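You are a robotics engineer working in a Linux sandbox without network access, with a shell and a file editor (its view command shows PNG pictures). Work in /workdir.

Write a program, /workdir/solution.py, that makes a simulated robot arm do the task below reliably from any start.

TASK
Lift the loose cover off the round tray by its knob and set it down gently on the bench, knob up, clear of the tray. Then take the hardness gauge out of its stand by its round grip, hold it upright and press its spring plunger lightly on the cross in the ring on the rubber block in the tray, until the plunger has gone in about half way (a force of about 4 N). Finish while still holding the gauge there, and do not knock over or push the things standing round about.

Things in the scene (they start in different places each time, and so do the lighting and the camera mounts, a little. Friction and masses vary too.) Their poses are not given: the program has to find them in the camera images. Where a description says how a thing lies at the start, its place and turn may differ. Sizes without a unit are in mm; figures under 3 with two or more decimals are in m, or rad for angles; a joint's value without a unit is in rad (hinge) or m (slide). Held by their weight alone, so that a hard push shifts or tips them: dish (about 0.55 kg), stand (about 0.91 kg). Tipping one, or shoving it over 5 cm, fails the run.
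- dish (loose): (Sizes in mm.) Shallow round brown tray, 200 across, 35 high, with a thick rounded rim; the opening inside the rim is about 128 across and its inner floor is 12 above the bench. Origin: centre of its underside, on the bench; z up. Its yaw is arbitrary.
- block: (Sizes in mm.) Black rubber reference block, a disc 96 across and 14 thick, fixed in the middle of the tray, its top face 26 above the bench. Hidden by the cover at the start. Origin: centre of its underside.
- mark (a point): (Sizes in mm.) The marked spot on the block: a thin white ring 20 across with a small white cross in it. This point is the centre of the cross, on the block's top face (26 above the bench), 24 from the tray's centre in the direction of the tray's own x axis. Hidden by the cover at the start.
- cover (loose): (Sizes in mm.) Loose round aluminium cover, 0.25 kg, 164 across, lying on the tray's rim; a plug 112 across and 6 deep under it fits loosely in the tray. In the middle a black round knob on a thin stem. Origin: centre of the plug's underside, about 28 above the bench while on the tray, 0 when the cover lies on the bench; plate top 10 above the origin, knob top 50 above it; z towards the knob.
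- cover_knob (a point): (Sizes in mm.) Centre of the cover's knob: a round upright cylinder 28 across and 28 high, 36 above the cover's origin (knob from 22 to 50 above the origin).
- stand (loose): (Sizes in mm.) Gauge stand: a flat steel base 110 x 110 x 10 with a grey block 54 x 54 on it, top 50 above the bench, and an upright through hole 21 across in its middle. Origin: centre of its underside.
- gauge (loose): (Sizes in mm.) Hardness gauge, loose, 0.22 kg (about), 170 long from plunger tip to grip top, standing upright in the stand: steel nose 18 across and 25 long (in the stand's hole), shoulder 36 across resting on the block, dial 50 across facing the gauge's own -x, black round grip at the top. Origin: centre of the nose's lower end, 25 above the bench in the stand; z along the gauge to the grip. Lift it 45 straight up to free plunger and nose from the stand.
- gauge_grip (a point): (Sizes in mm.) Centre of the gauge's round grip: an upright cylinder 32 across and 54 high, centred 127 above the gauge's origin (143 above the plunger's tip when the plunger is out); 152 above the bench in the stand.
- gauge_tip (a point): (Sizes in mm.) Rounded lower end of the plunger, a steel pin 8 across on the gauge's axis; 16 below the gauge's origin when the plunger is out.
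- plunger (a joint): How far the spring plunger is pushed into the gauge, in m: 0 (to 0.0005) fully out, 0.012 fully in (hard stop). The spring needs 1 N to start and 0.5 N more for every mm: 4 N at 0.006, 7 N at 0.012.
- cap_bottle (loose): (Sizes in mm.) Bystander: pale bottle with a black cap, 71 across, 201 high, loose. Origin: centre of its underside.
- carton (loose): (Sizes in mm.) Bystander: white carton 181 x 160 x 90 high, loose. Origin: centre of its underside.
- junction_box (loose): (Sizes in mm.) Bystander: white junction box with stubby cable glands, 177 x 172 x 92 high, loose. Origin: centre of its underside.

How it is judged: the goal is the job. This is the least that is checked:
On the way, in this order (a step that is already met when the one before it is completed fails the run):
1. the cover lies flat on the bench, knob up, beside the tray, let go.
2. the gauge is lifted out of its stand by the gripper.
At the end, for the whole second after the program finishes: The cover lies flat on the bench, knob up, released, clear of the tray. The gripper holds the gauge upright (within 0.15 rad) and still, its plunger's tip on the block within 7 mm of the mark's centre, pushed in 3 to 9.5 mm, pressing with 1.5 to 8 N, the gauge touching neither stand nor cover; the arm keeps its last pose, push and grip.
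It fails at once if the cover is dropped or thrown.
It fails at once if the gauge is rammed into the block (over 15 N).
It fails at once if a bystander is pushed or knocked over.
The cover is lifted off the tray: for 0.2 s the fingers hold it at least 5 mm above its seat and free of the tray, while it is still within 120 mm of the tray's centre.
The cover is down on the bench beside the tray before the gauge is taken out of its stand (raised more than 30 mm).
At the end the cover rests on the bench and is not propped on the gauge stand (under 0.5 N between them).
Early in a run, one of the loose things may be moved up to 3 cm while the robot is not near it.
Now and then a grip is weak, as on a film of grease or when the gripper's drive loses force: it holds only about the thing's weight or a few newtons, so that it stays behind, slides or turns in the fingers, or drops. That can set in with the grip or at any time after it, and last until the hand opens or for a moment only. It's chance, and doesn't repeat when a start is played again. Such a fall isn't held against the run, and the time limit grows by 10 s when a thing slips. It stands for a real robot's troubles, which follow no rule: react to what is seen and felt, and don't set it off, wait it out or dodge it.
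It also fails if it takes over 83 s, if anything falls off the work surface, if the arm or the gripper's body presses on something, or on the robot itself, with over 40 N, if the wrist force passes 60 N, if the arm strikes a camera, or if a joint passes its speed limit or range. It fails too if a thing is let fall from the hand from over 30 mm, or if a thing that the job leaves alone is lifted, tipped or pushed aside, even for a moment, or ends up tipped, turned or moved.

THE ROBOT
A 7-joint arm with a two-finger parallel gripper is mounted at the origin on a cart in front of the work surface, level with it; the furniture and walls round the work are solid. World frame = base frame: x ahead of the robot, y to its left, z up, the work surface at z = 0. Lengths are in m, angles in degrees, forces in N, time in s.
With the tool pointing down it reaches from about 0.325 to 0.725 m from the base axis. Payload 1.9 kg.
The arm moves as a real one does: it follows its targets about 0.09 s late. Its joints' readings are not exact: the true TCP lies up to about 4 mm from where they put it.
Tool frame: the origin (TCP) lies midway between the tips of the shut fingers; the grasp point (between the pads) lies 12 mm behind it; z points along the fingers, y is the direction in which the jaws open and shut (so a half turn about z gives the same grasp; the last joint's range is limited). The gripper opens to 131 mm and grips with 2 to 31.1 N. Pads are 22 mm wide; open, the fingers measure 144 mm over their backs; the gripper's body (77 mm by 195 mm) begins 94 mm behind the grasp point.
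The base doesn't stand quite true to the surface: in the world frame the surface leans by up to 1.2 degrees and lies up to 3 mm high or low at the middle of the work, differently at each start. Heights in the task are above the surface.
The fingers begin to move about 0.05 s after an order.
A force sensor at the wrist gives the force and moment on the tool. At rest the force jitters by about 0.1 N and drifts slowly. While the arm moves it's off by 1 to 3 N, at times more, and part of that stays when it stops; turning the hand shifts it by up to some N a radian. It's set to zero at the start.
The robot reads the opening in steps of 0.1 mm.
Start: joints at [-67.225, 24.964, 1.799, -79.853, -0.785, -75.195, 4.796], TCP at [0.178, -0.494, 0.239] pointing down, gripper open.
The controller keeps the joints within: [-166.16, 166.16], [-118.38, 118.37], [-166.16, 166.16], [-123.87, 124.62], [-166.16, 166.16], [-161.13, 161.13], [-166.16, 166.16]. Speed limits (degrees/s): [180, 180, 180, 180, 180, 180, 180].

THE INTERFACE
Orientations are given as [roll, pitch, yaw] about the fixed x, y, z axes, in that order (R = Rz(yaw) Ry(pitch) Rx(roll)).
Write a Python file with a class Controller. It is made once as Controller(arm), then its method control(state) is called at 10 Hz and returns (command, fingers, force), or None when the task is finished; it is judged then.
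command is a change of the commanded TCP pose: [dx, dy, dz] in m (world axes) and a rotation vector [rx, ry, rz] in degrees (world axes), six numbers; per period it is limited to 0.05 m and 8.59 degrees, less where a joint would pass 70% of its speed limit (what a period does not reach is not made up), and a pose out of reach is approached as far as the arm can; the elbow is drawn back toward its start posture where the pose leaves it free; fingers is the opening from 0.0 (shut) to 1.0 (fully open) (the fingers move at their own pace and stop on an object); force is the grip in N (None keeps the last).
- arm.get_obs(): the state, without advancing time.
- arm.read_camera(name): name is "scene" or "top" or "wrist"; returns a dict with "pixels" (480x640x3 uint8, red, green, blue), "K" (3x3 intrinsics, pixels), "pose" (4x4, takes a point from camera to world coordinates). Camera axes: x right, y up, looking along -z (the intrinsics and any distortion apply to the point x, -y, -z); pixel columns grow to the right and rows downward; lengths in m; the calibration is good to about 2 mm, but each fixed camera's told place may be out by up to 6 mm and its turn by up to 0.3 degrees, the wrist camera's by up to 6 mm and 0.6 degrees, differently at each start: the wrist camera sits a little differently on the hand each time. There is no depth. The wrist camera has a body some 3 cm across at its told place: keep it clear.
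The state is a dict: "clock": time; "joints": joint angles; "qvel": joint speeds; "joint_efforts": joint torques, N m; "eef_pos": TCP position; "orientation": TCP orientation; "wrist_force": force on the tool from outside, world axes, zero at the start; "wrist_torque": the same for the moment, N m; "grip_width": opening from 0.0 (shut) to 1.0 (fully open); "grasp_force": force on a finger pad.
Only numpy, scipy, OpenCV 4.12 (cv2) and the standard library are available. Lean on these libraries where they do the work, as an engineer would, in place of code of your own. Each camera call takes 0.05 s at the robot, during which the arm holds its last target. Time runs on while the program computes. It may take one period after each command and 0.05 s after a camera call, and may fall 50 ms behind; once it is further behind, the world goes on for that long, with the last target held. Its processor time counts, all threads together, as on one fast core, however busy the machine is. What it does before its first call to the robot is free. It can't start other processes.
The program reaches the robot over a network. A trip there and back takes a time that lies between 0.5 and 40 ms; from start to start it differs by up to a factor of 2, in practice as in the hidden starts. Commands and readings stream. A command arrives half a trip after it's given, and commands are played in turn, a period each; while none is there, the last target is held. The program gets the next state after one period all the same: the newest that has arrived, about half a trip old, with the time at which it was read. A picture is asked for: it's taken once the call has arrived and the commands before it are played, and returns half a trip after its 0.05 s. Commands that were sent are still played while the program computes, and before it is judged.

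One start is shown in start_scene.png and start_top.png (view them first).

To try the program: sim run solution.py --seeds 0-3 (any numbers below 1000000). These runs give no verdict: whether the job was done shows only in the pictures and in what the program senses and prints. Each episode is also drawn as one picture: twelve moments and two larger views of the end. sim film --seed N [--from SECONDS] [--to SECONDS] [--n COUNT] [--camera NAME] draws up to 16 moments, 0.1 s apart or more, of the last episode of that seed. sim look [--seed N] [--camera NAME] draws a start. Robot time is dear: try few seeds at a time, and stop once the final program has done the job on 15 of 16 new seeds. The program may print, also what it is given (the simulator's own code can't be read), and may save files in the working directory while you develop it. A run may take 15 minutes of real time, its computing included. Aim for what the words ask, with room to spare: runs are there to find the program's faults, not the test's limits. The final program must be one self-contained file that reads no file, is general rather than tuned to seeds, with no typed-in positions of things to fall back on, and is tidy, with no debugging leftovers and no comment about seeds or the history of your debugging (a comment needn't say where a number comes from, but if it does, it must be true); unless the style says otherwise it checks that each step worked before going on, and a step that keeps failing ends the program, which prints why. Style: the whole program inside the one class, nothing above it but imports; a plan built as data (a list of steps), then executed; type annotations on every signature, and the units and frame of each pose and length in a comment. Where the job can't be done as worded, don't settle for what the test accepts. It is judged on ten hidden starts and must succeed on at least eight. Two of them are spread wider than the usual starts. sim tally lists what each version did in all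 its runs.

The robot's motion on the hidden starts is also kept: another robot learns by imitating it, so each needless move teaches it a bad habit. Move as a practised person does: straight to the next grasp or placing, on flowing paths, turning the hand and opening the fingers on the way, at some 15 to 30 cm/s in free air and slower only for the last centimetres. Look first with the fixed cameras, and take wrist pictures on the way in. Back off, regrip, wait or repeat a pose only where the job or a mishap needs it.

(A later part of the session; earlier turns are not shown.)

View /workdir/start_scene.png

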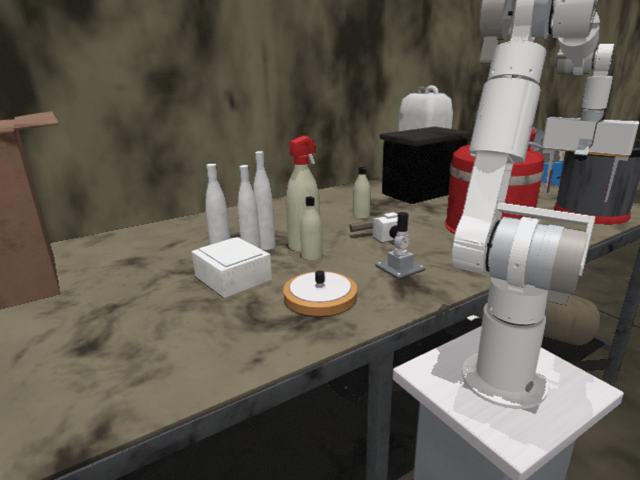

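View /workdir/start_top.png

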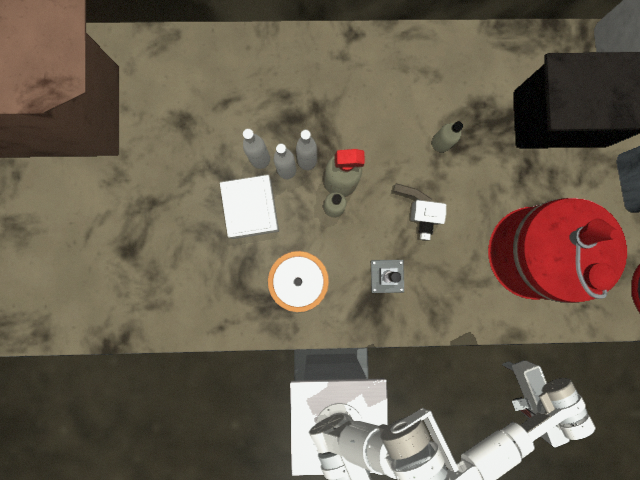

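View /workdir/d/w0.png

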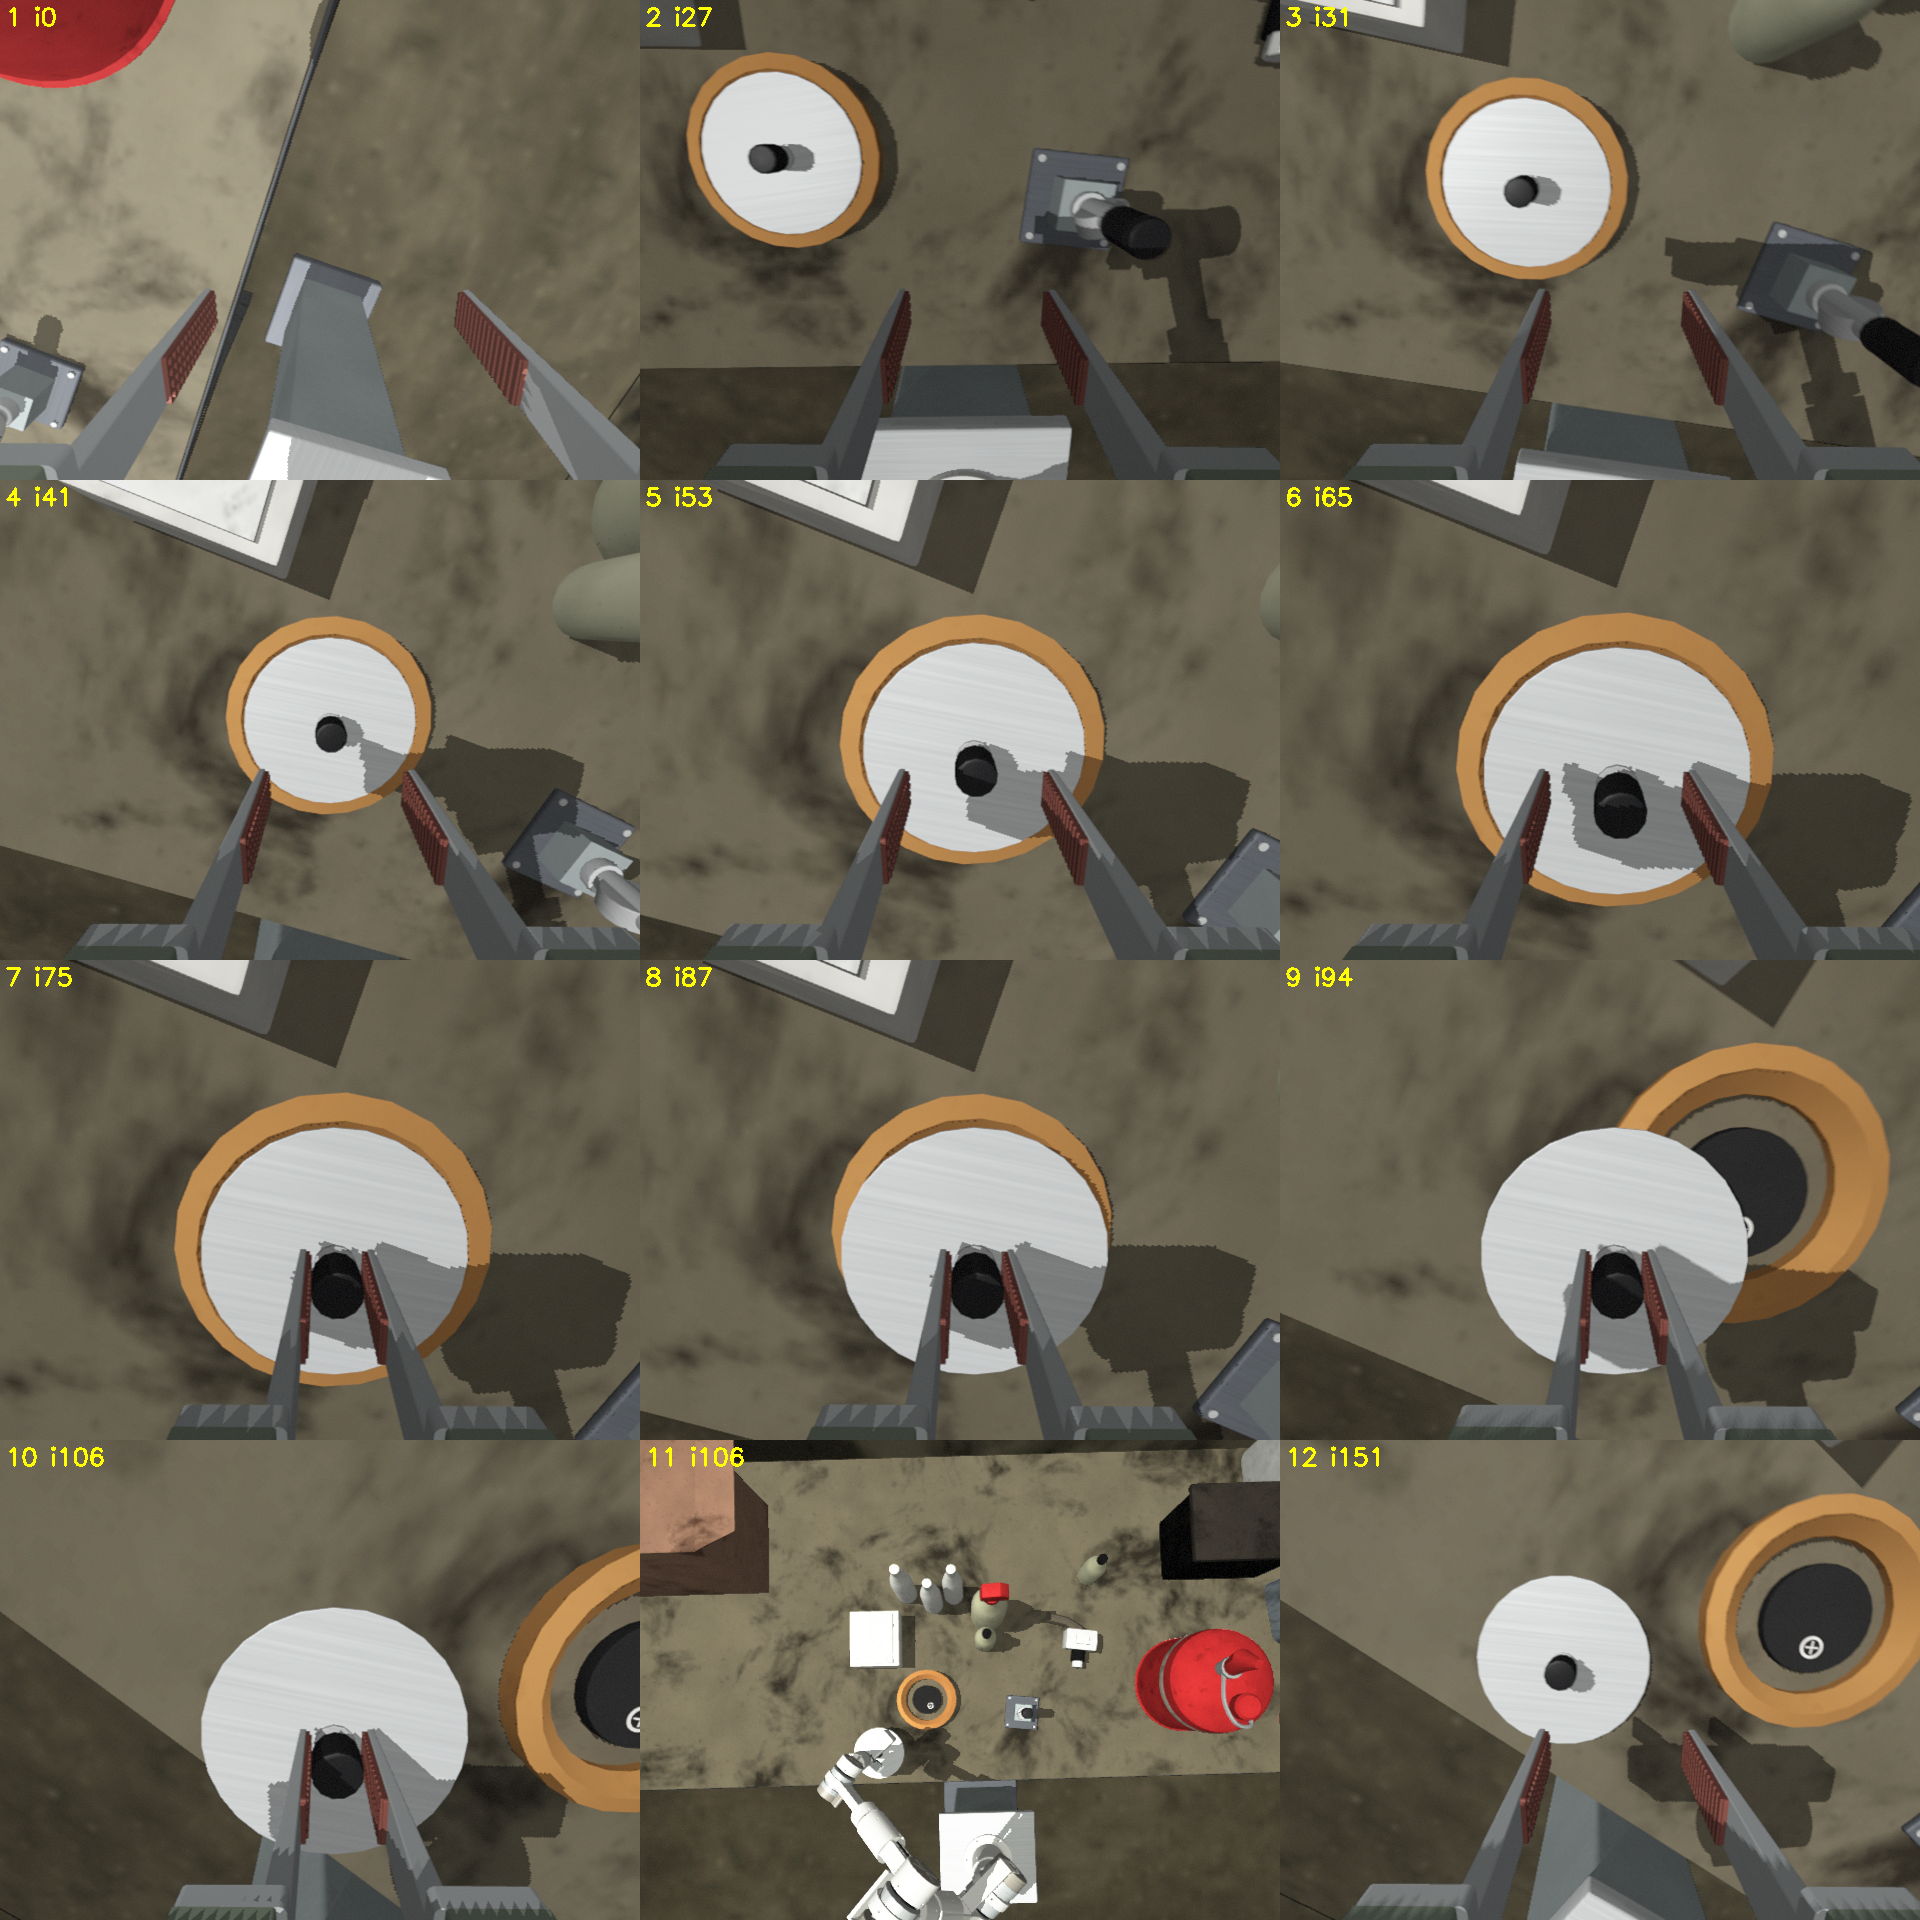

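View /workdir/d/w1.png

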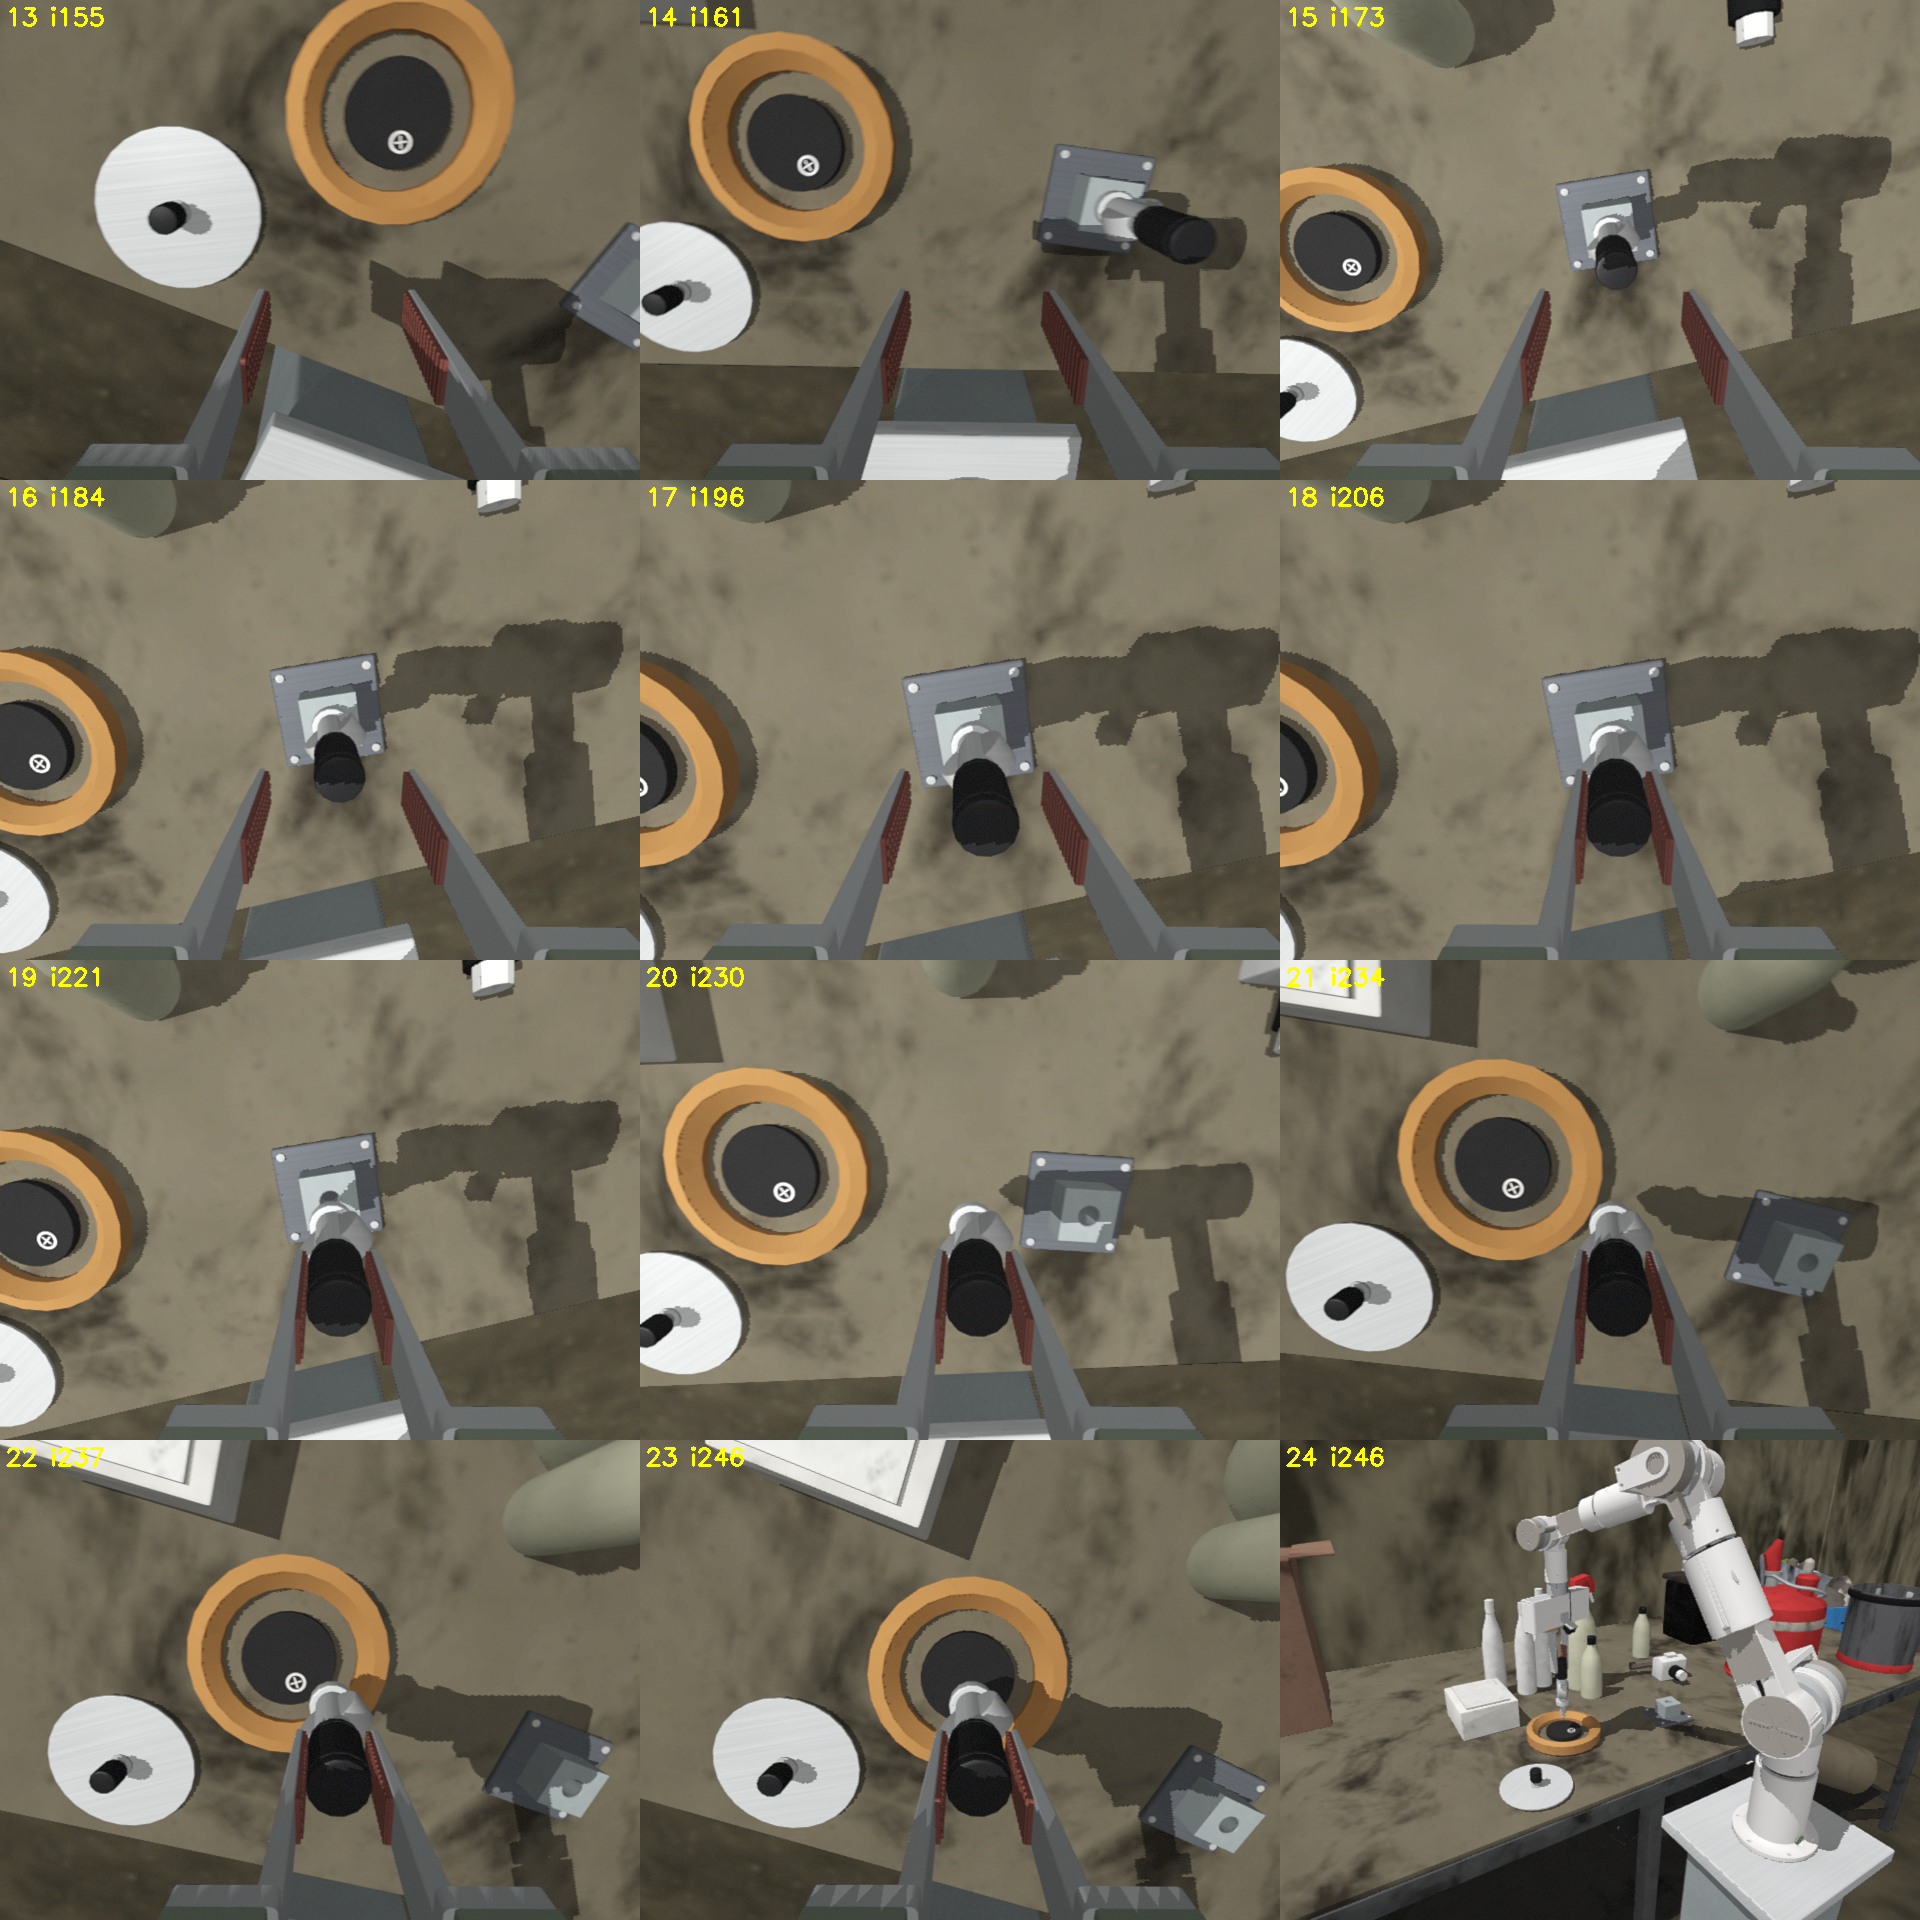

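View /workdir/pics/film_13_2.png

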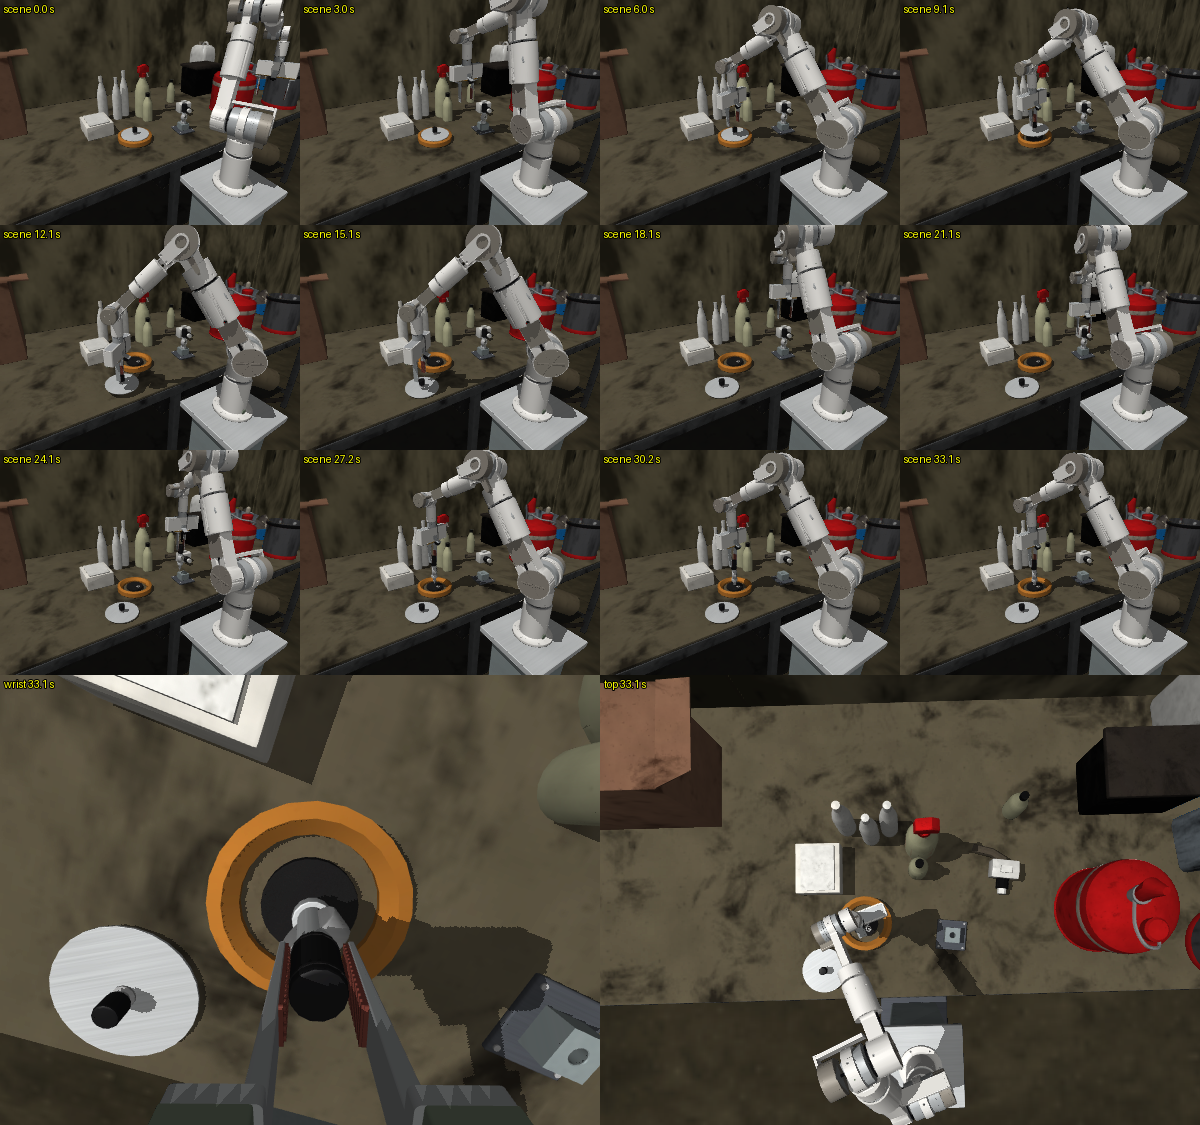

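```bash
cd /workdir; cat > m5.py <<'E'
import pickle,cv2,numpy as np
log,pics=pickle.load(open('d/ex.pkl','rb'))
D=[pickle.load(open(f'd/g{i}.pkl','rb')) for i in range(12)]
z=lambda im,s:cv2.resize(im[...,::-1],None,fx=s,fy=s,interpolation=cv2.INTER_CUBIC)
a=np.hstack([z(pics[k]['pixels'][170:410,260:410],3) for k in (15,17,20,23)])
b=np.hstack([z(np.hstack([d['wrist']['pixels'][275:425,140:240],d['wrist']['pixels'][275:425,440:540]]),3) for d in D[:3]])
c=np.hstack([z(np.hstack([d['wrist']['pixels'][275:425,140:240],d['wrist']['pixels'][275:425,440:540]]),3) for d in D[3:6]])
cv2.imwrite('d/z.png',np.vstack([a,b,c]))
E
python3 m5.py
```

View /workdir/d/z.png

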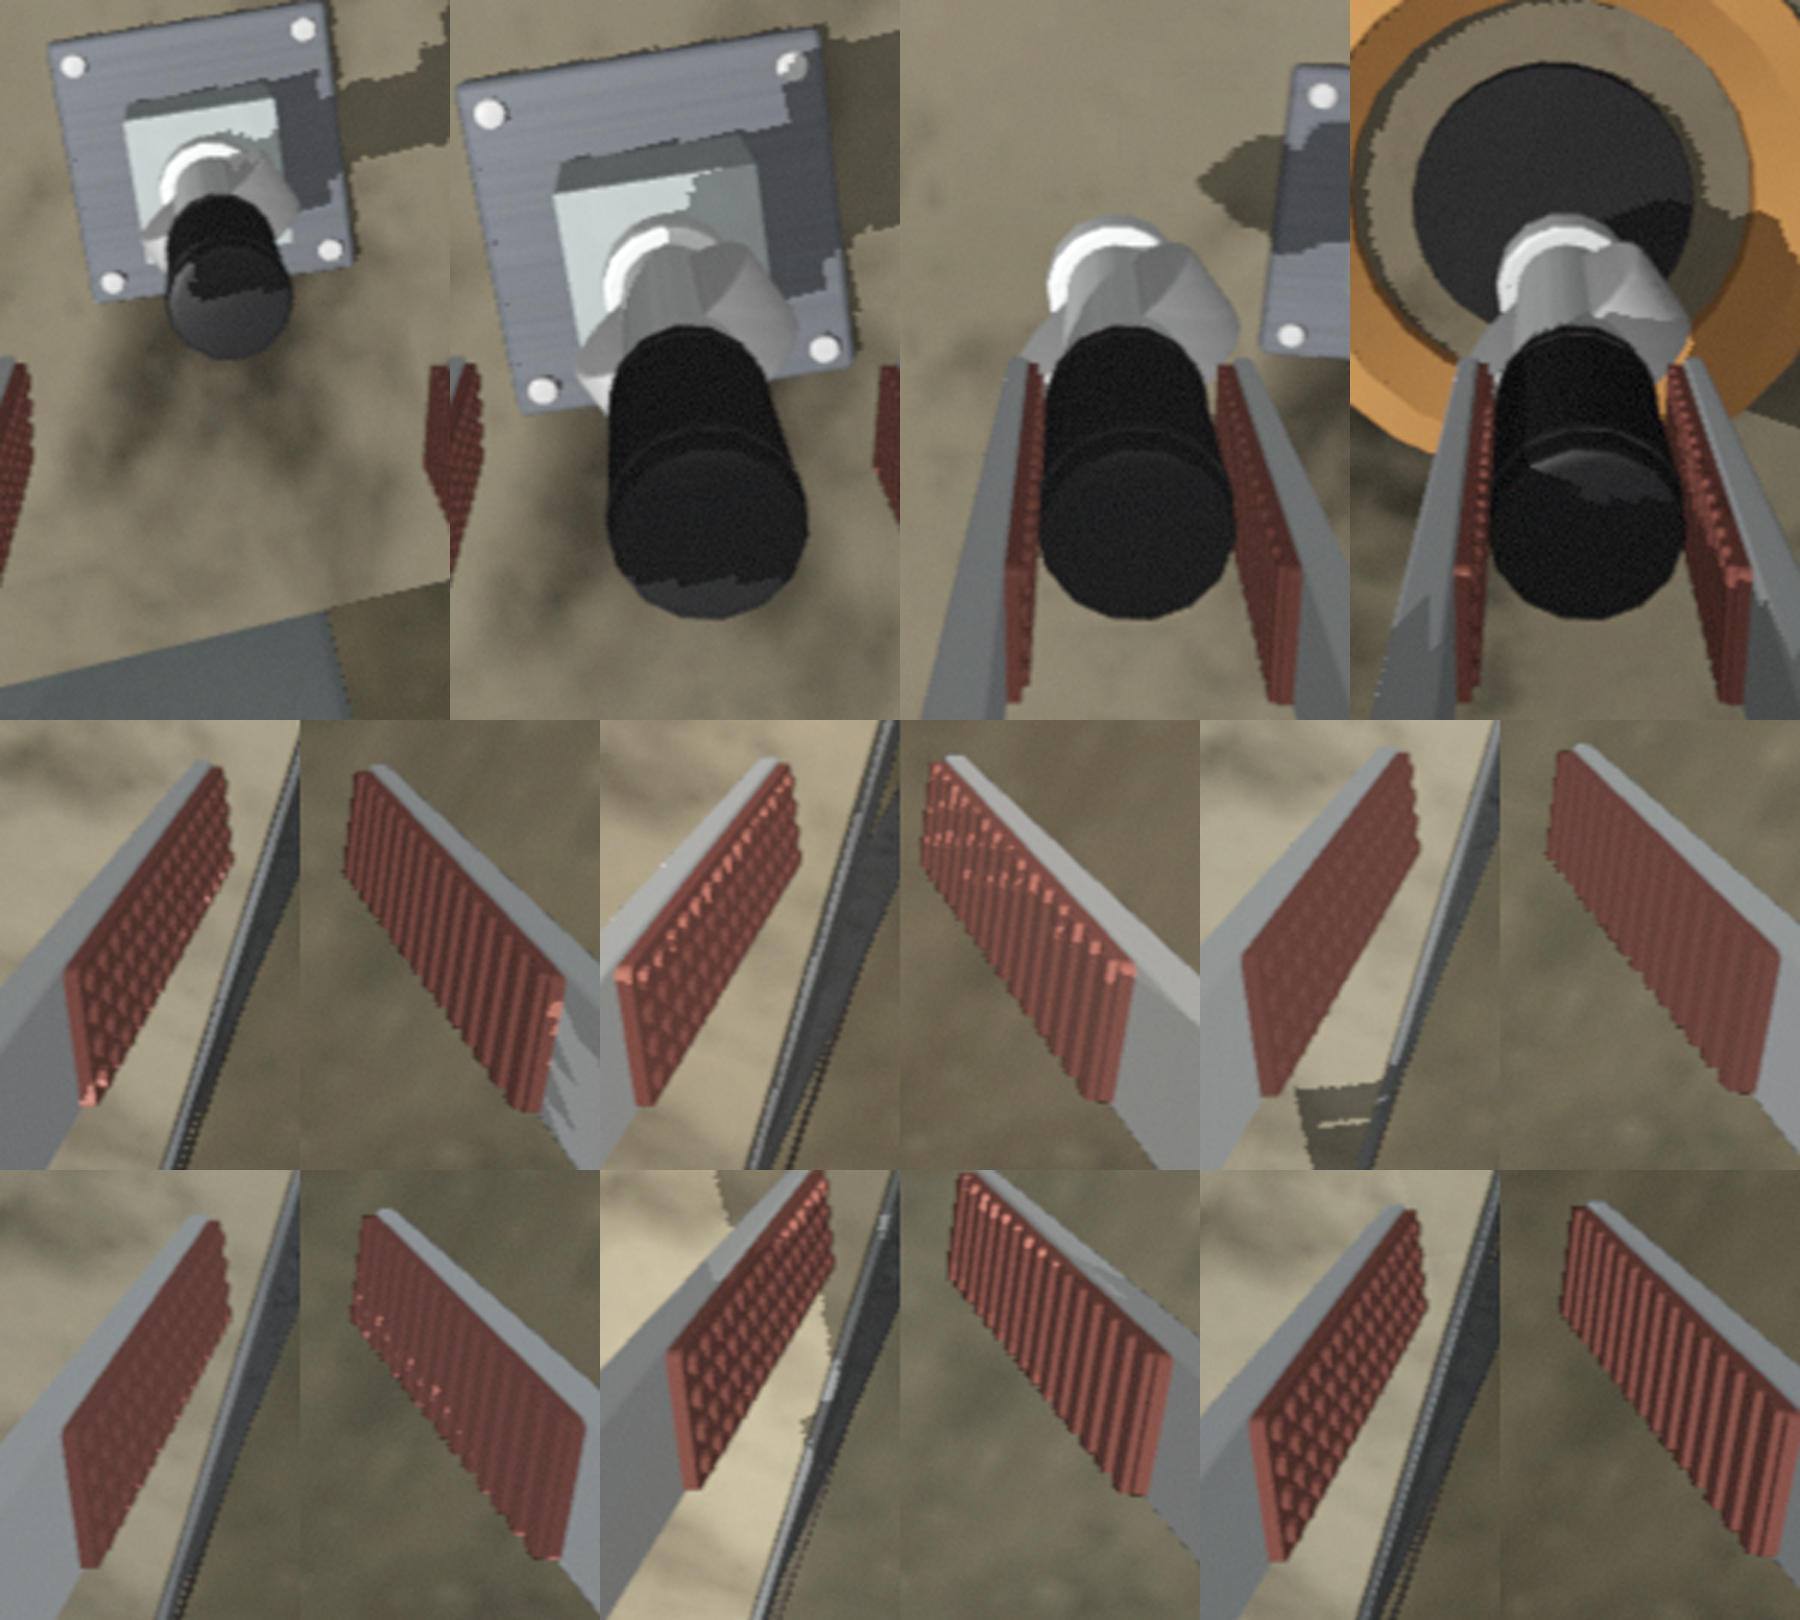

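```bash
cd /workdir; cat > cal.py <<'E'
import pickle,cv2,numpy as np, itertools
from scipy.spatial.transform import Rotation as R
from scipy.optimize import least_squares
np.set_printoptions(precision=2,suppress=True,linewidth=200)
log,pics=pickle.load(open('d/ex.pkl','rb'))
D=[pickle.load(open(f'd/g{i}.pkl','rb')) for i in range(12)]
st=D[0]['st'];T=np.eye(4);T[:3,:3]=R.from_euler('xyz',st['orientation'],degrees=True).as_matrix();T[:3,3]=st['eef_pos']
M=np.linalg.inv(T)@D[0]['wrist']['pose'];K=D[0]['wrist']['K'];print(M*1000)
a=np.linspace(0,2*np.pi,48,endpoint=False);dirs=np.c_[np.cos(a),np.sin(a)]
def sup(im):
    L=np.log(im.astype(np.float32)+3); r=L[...,0]-L[...,1]
    m=(r>.25).astype(np.uint8); m[:250]=0
    m=cv2.morphologyEx(m,cv2.MORPH_OPEN,np.ones((3,3)))
    cs=sorted(cv2.findContours(m,0,1)[0],key=cv2.contourArea)[-2:]
    cs.sort(key=lambda c:c[:,0,0].mean())
    return [(c[:,0]@dirs.T).max(0)+.5 for c in cs]
obs=[(i,d['st']['grip_width']*.131,sup(d['wrist']['pixels'])) for i,d in enumerate(D)]
obs+=[(0,pics[k]['st']['grip_width']*.131,sup(pics[k]['pixels'])) for k in(15,17)]
def res(p):
    hw,z0,z1,y0,y1=p[:5]/1000; out=[]
    for i,w,s in obs:
        q=p[5+6*i:11+6*i]; Rm=M[:3,:3]@R.from_rotvec(q[3:],degrees=True).as_matrix(); t=M[:3,3]+q[:3]/1000
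        for sg,ss in zip((-1,1),s):
            P=np.array(list(itertools.product((-hw,hw),(sg*(w/2+y0),sg*(w/2+y1)),(z0,z1))))
            u=((P-t)@Rm*[1,-1,-1])@K.T;u=u[:,:2]/u[:,2:]
            out.append((u@dirs.T).max(0)-ss)
    q=p[5:].reshape(-1,6)
    return np.r_[np.concatenate(out),(q/[3,3,3,.3,.3,.3]).ravel()*1.5]
s=least_squares(res,np.r_[11,-45,0,0,3,np.zeros(72)])
print(s.x[:5]);print(s.x[5:].reshape(-1,6));print(s.x[5:].reshape(-1,6).mean(0),s.fun.std())
E
python3 cal.py
```

```text
[[  -0.21  959.3   282.39   83.7 ]
 [1000.      0.03    0.64   -8.51]
 [   0.61  282.39 -959.3  -178.03]
 [   0.      0.      0.   1000.  ]]
[ 31.45 130.   282.71 108.12 111.25]
[[ -3.01 114.88  62.51  15.27  10.12   2.82]
 [111.67  -4.78  -4.32   4.43  -0.21  -0.16]
 [106.81 -13.72   0.22   4.18   0.01  -0.1 ]
 [114.73 -17.05  -2.44   4.37   0.04  -0.39]
 [ 98.15 -15.7  -11.01   3.85   0.28   0.3 ]
 [108.12 -16.81   5.19   4.25   0.13  -0.26]
 [103.37 -12.59 -17.5    4.22   0.09  -0.36]
 [107.7   -8.76  -2.33   4.25   0.09  -0.25]
 [110.72  -9.02  -2.53   4.23   0.04   0.44]
 [108.12 -17.47  -1.83   4.11   0.3   -0.09]
 [113.98  -5.57 -14.11   4.38  -0.24  -0.19]
 [116.21 -15.8  -12.07   4.55   0.38   0.24]]
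[99.71 -1.87 -0.02  5.17  0.92  0.17] 20.358949193514317
```

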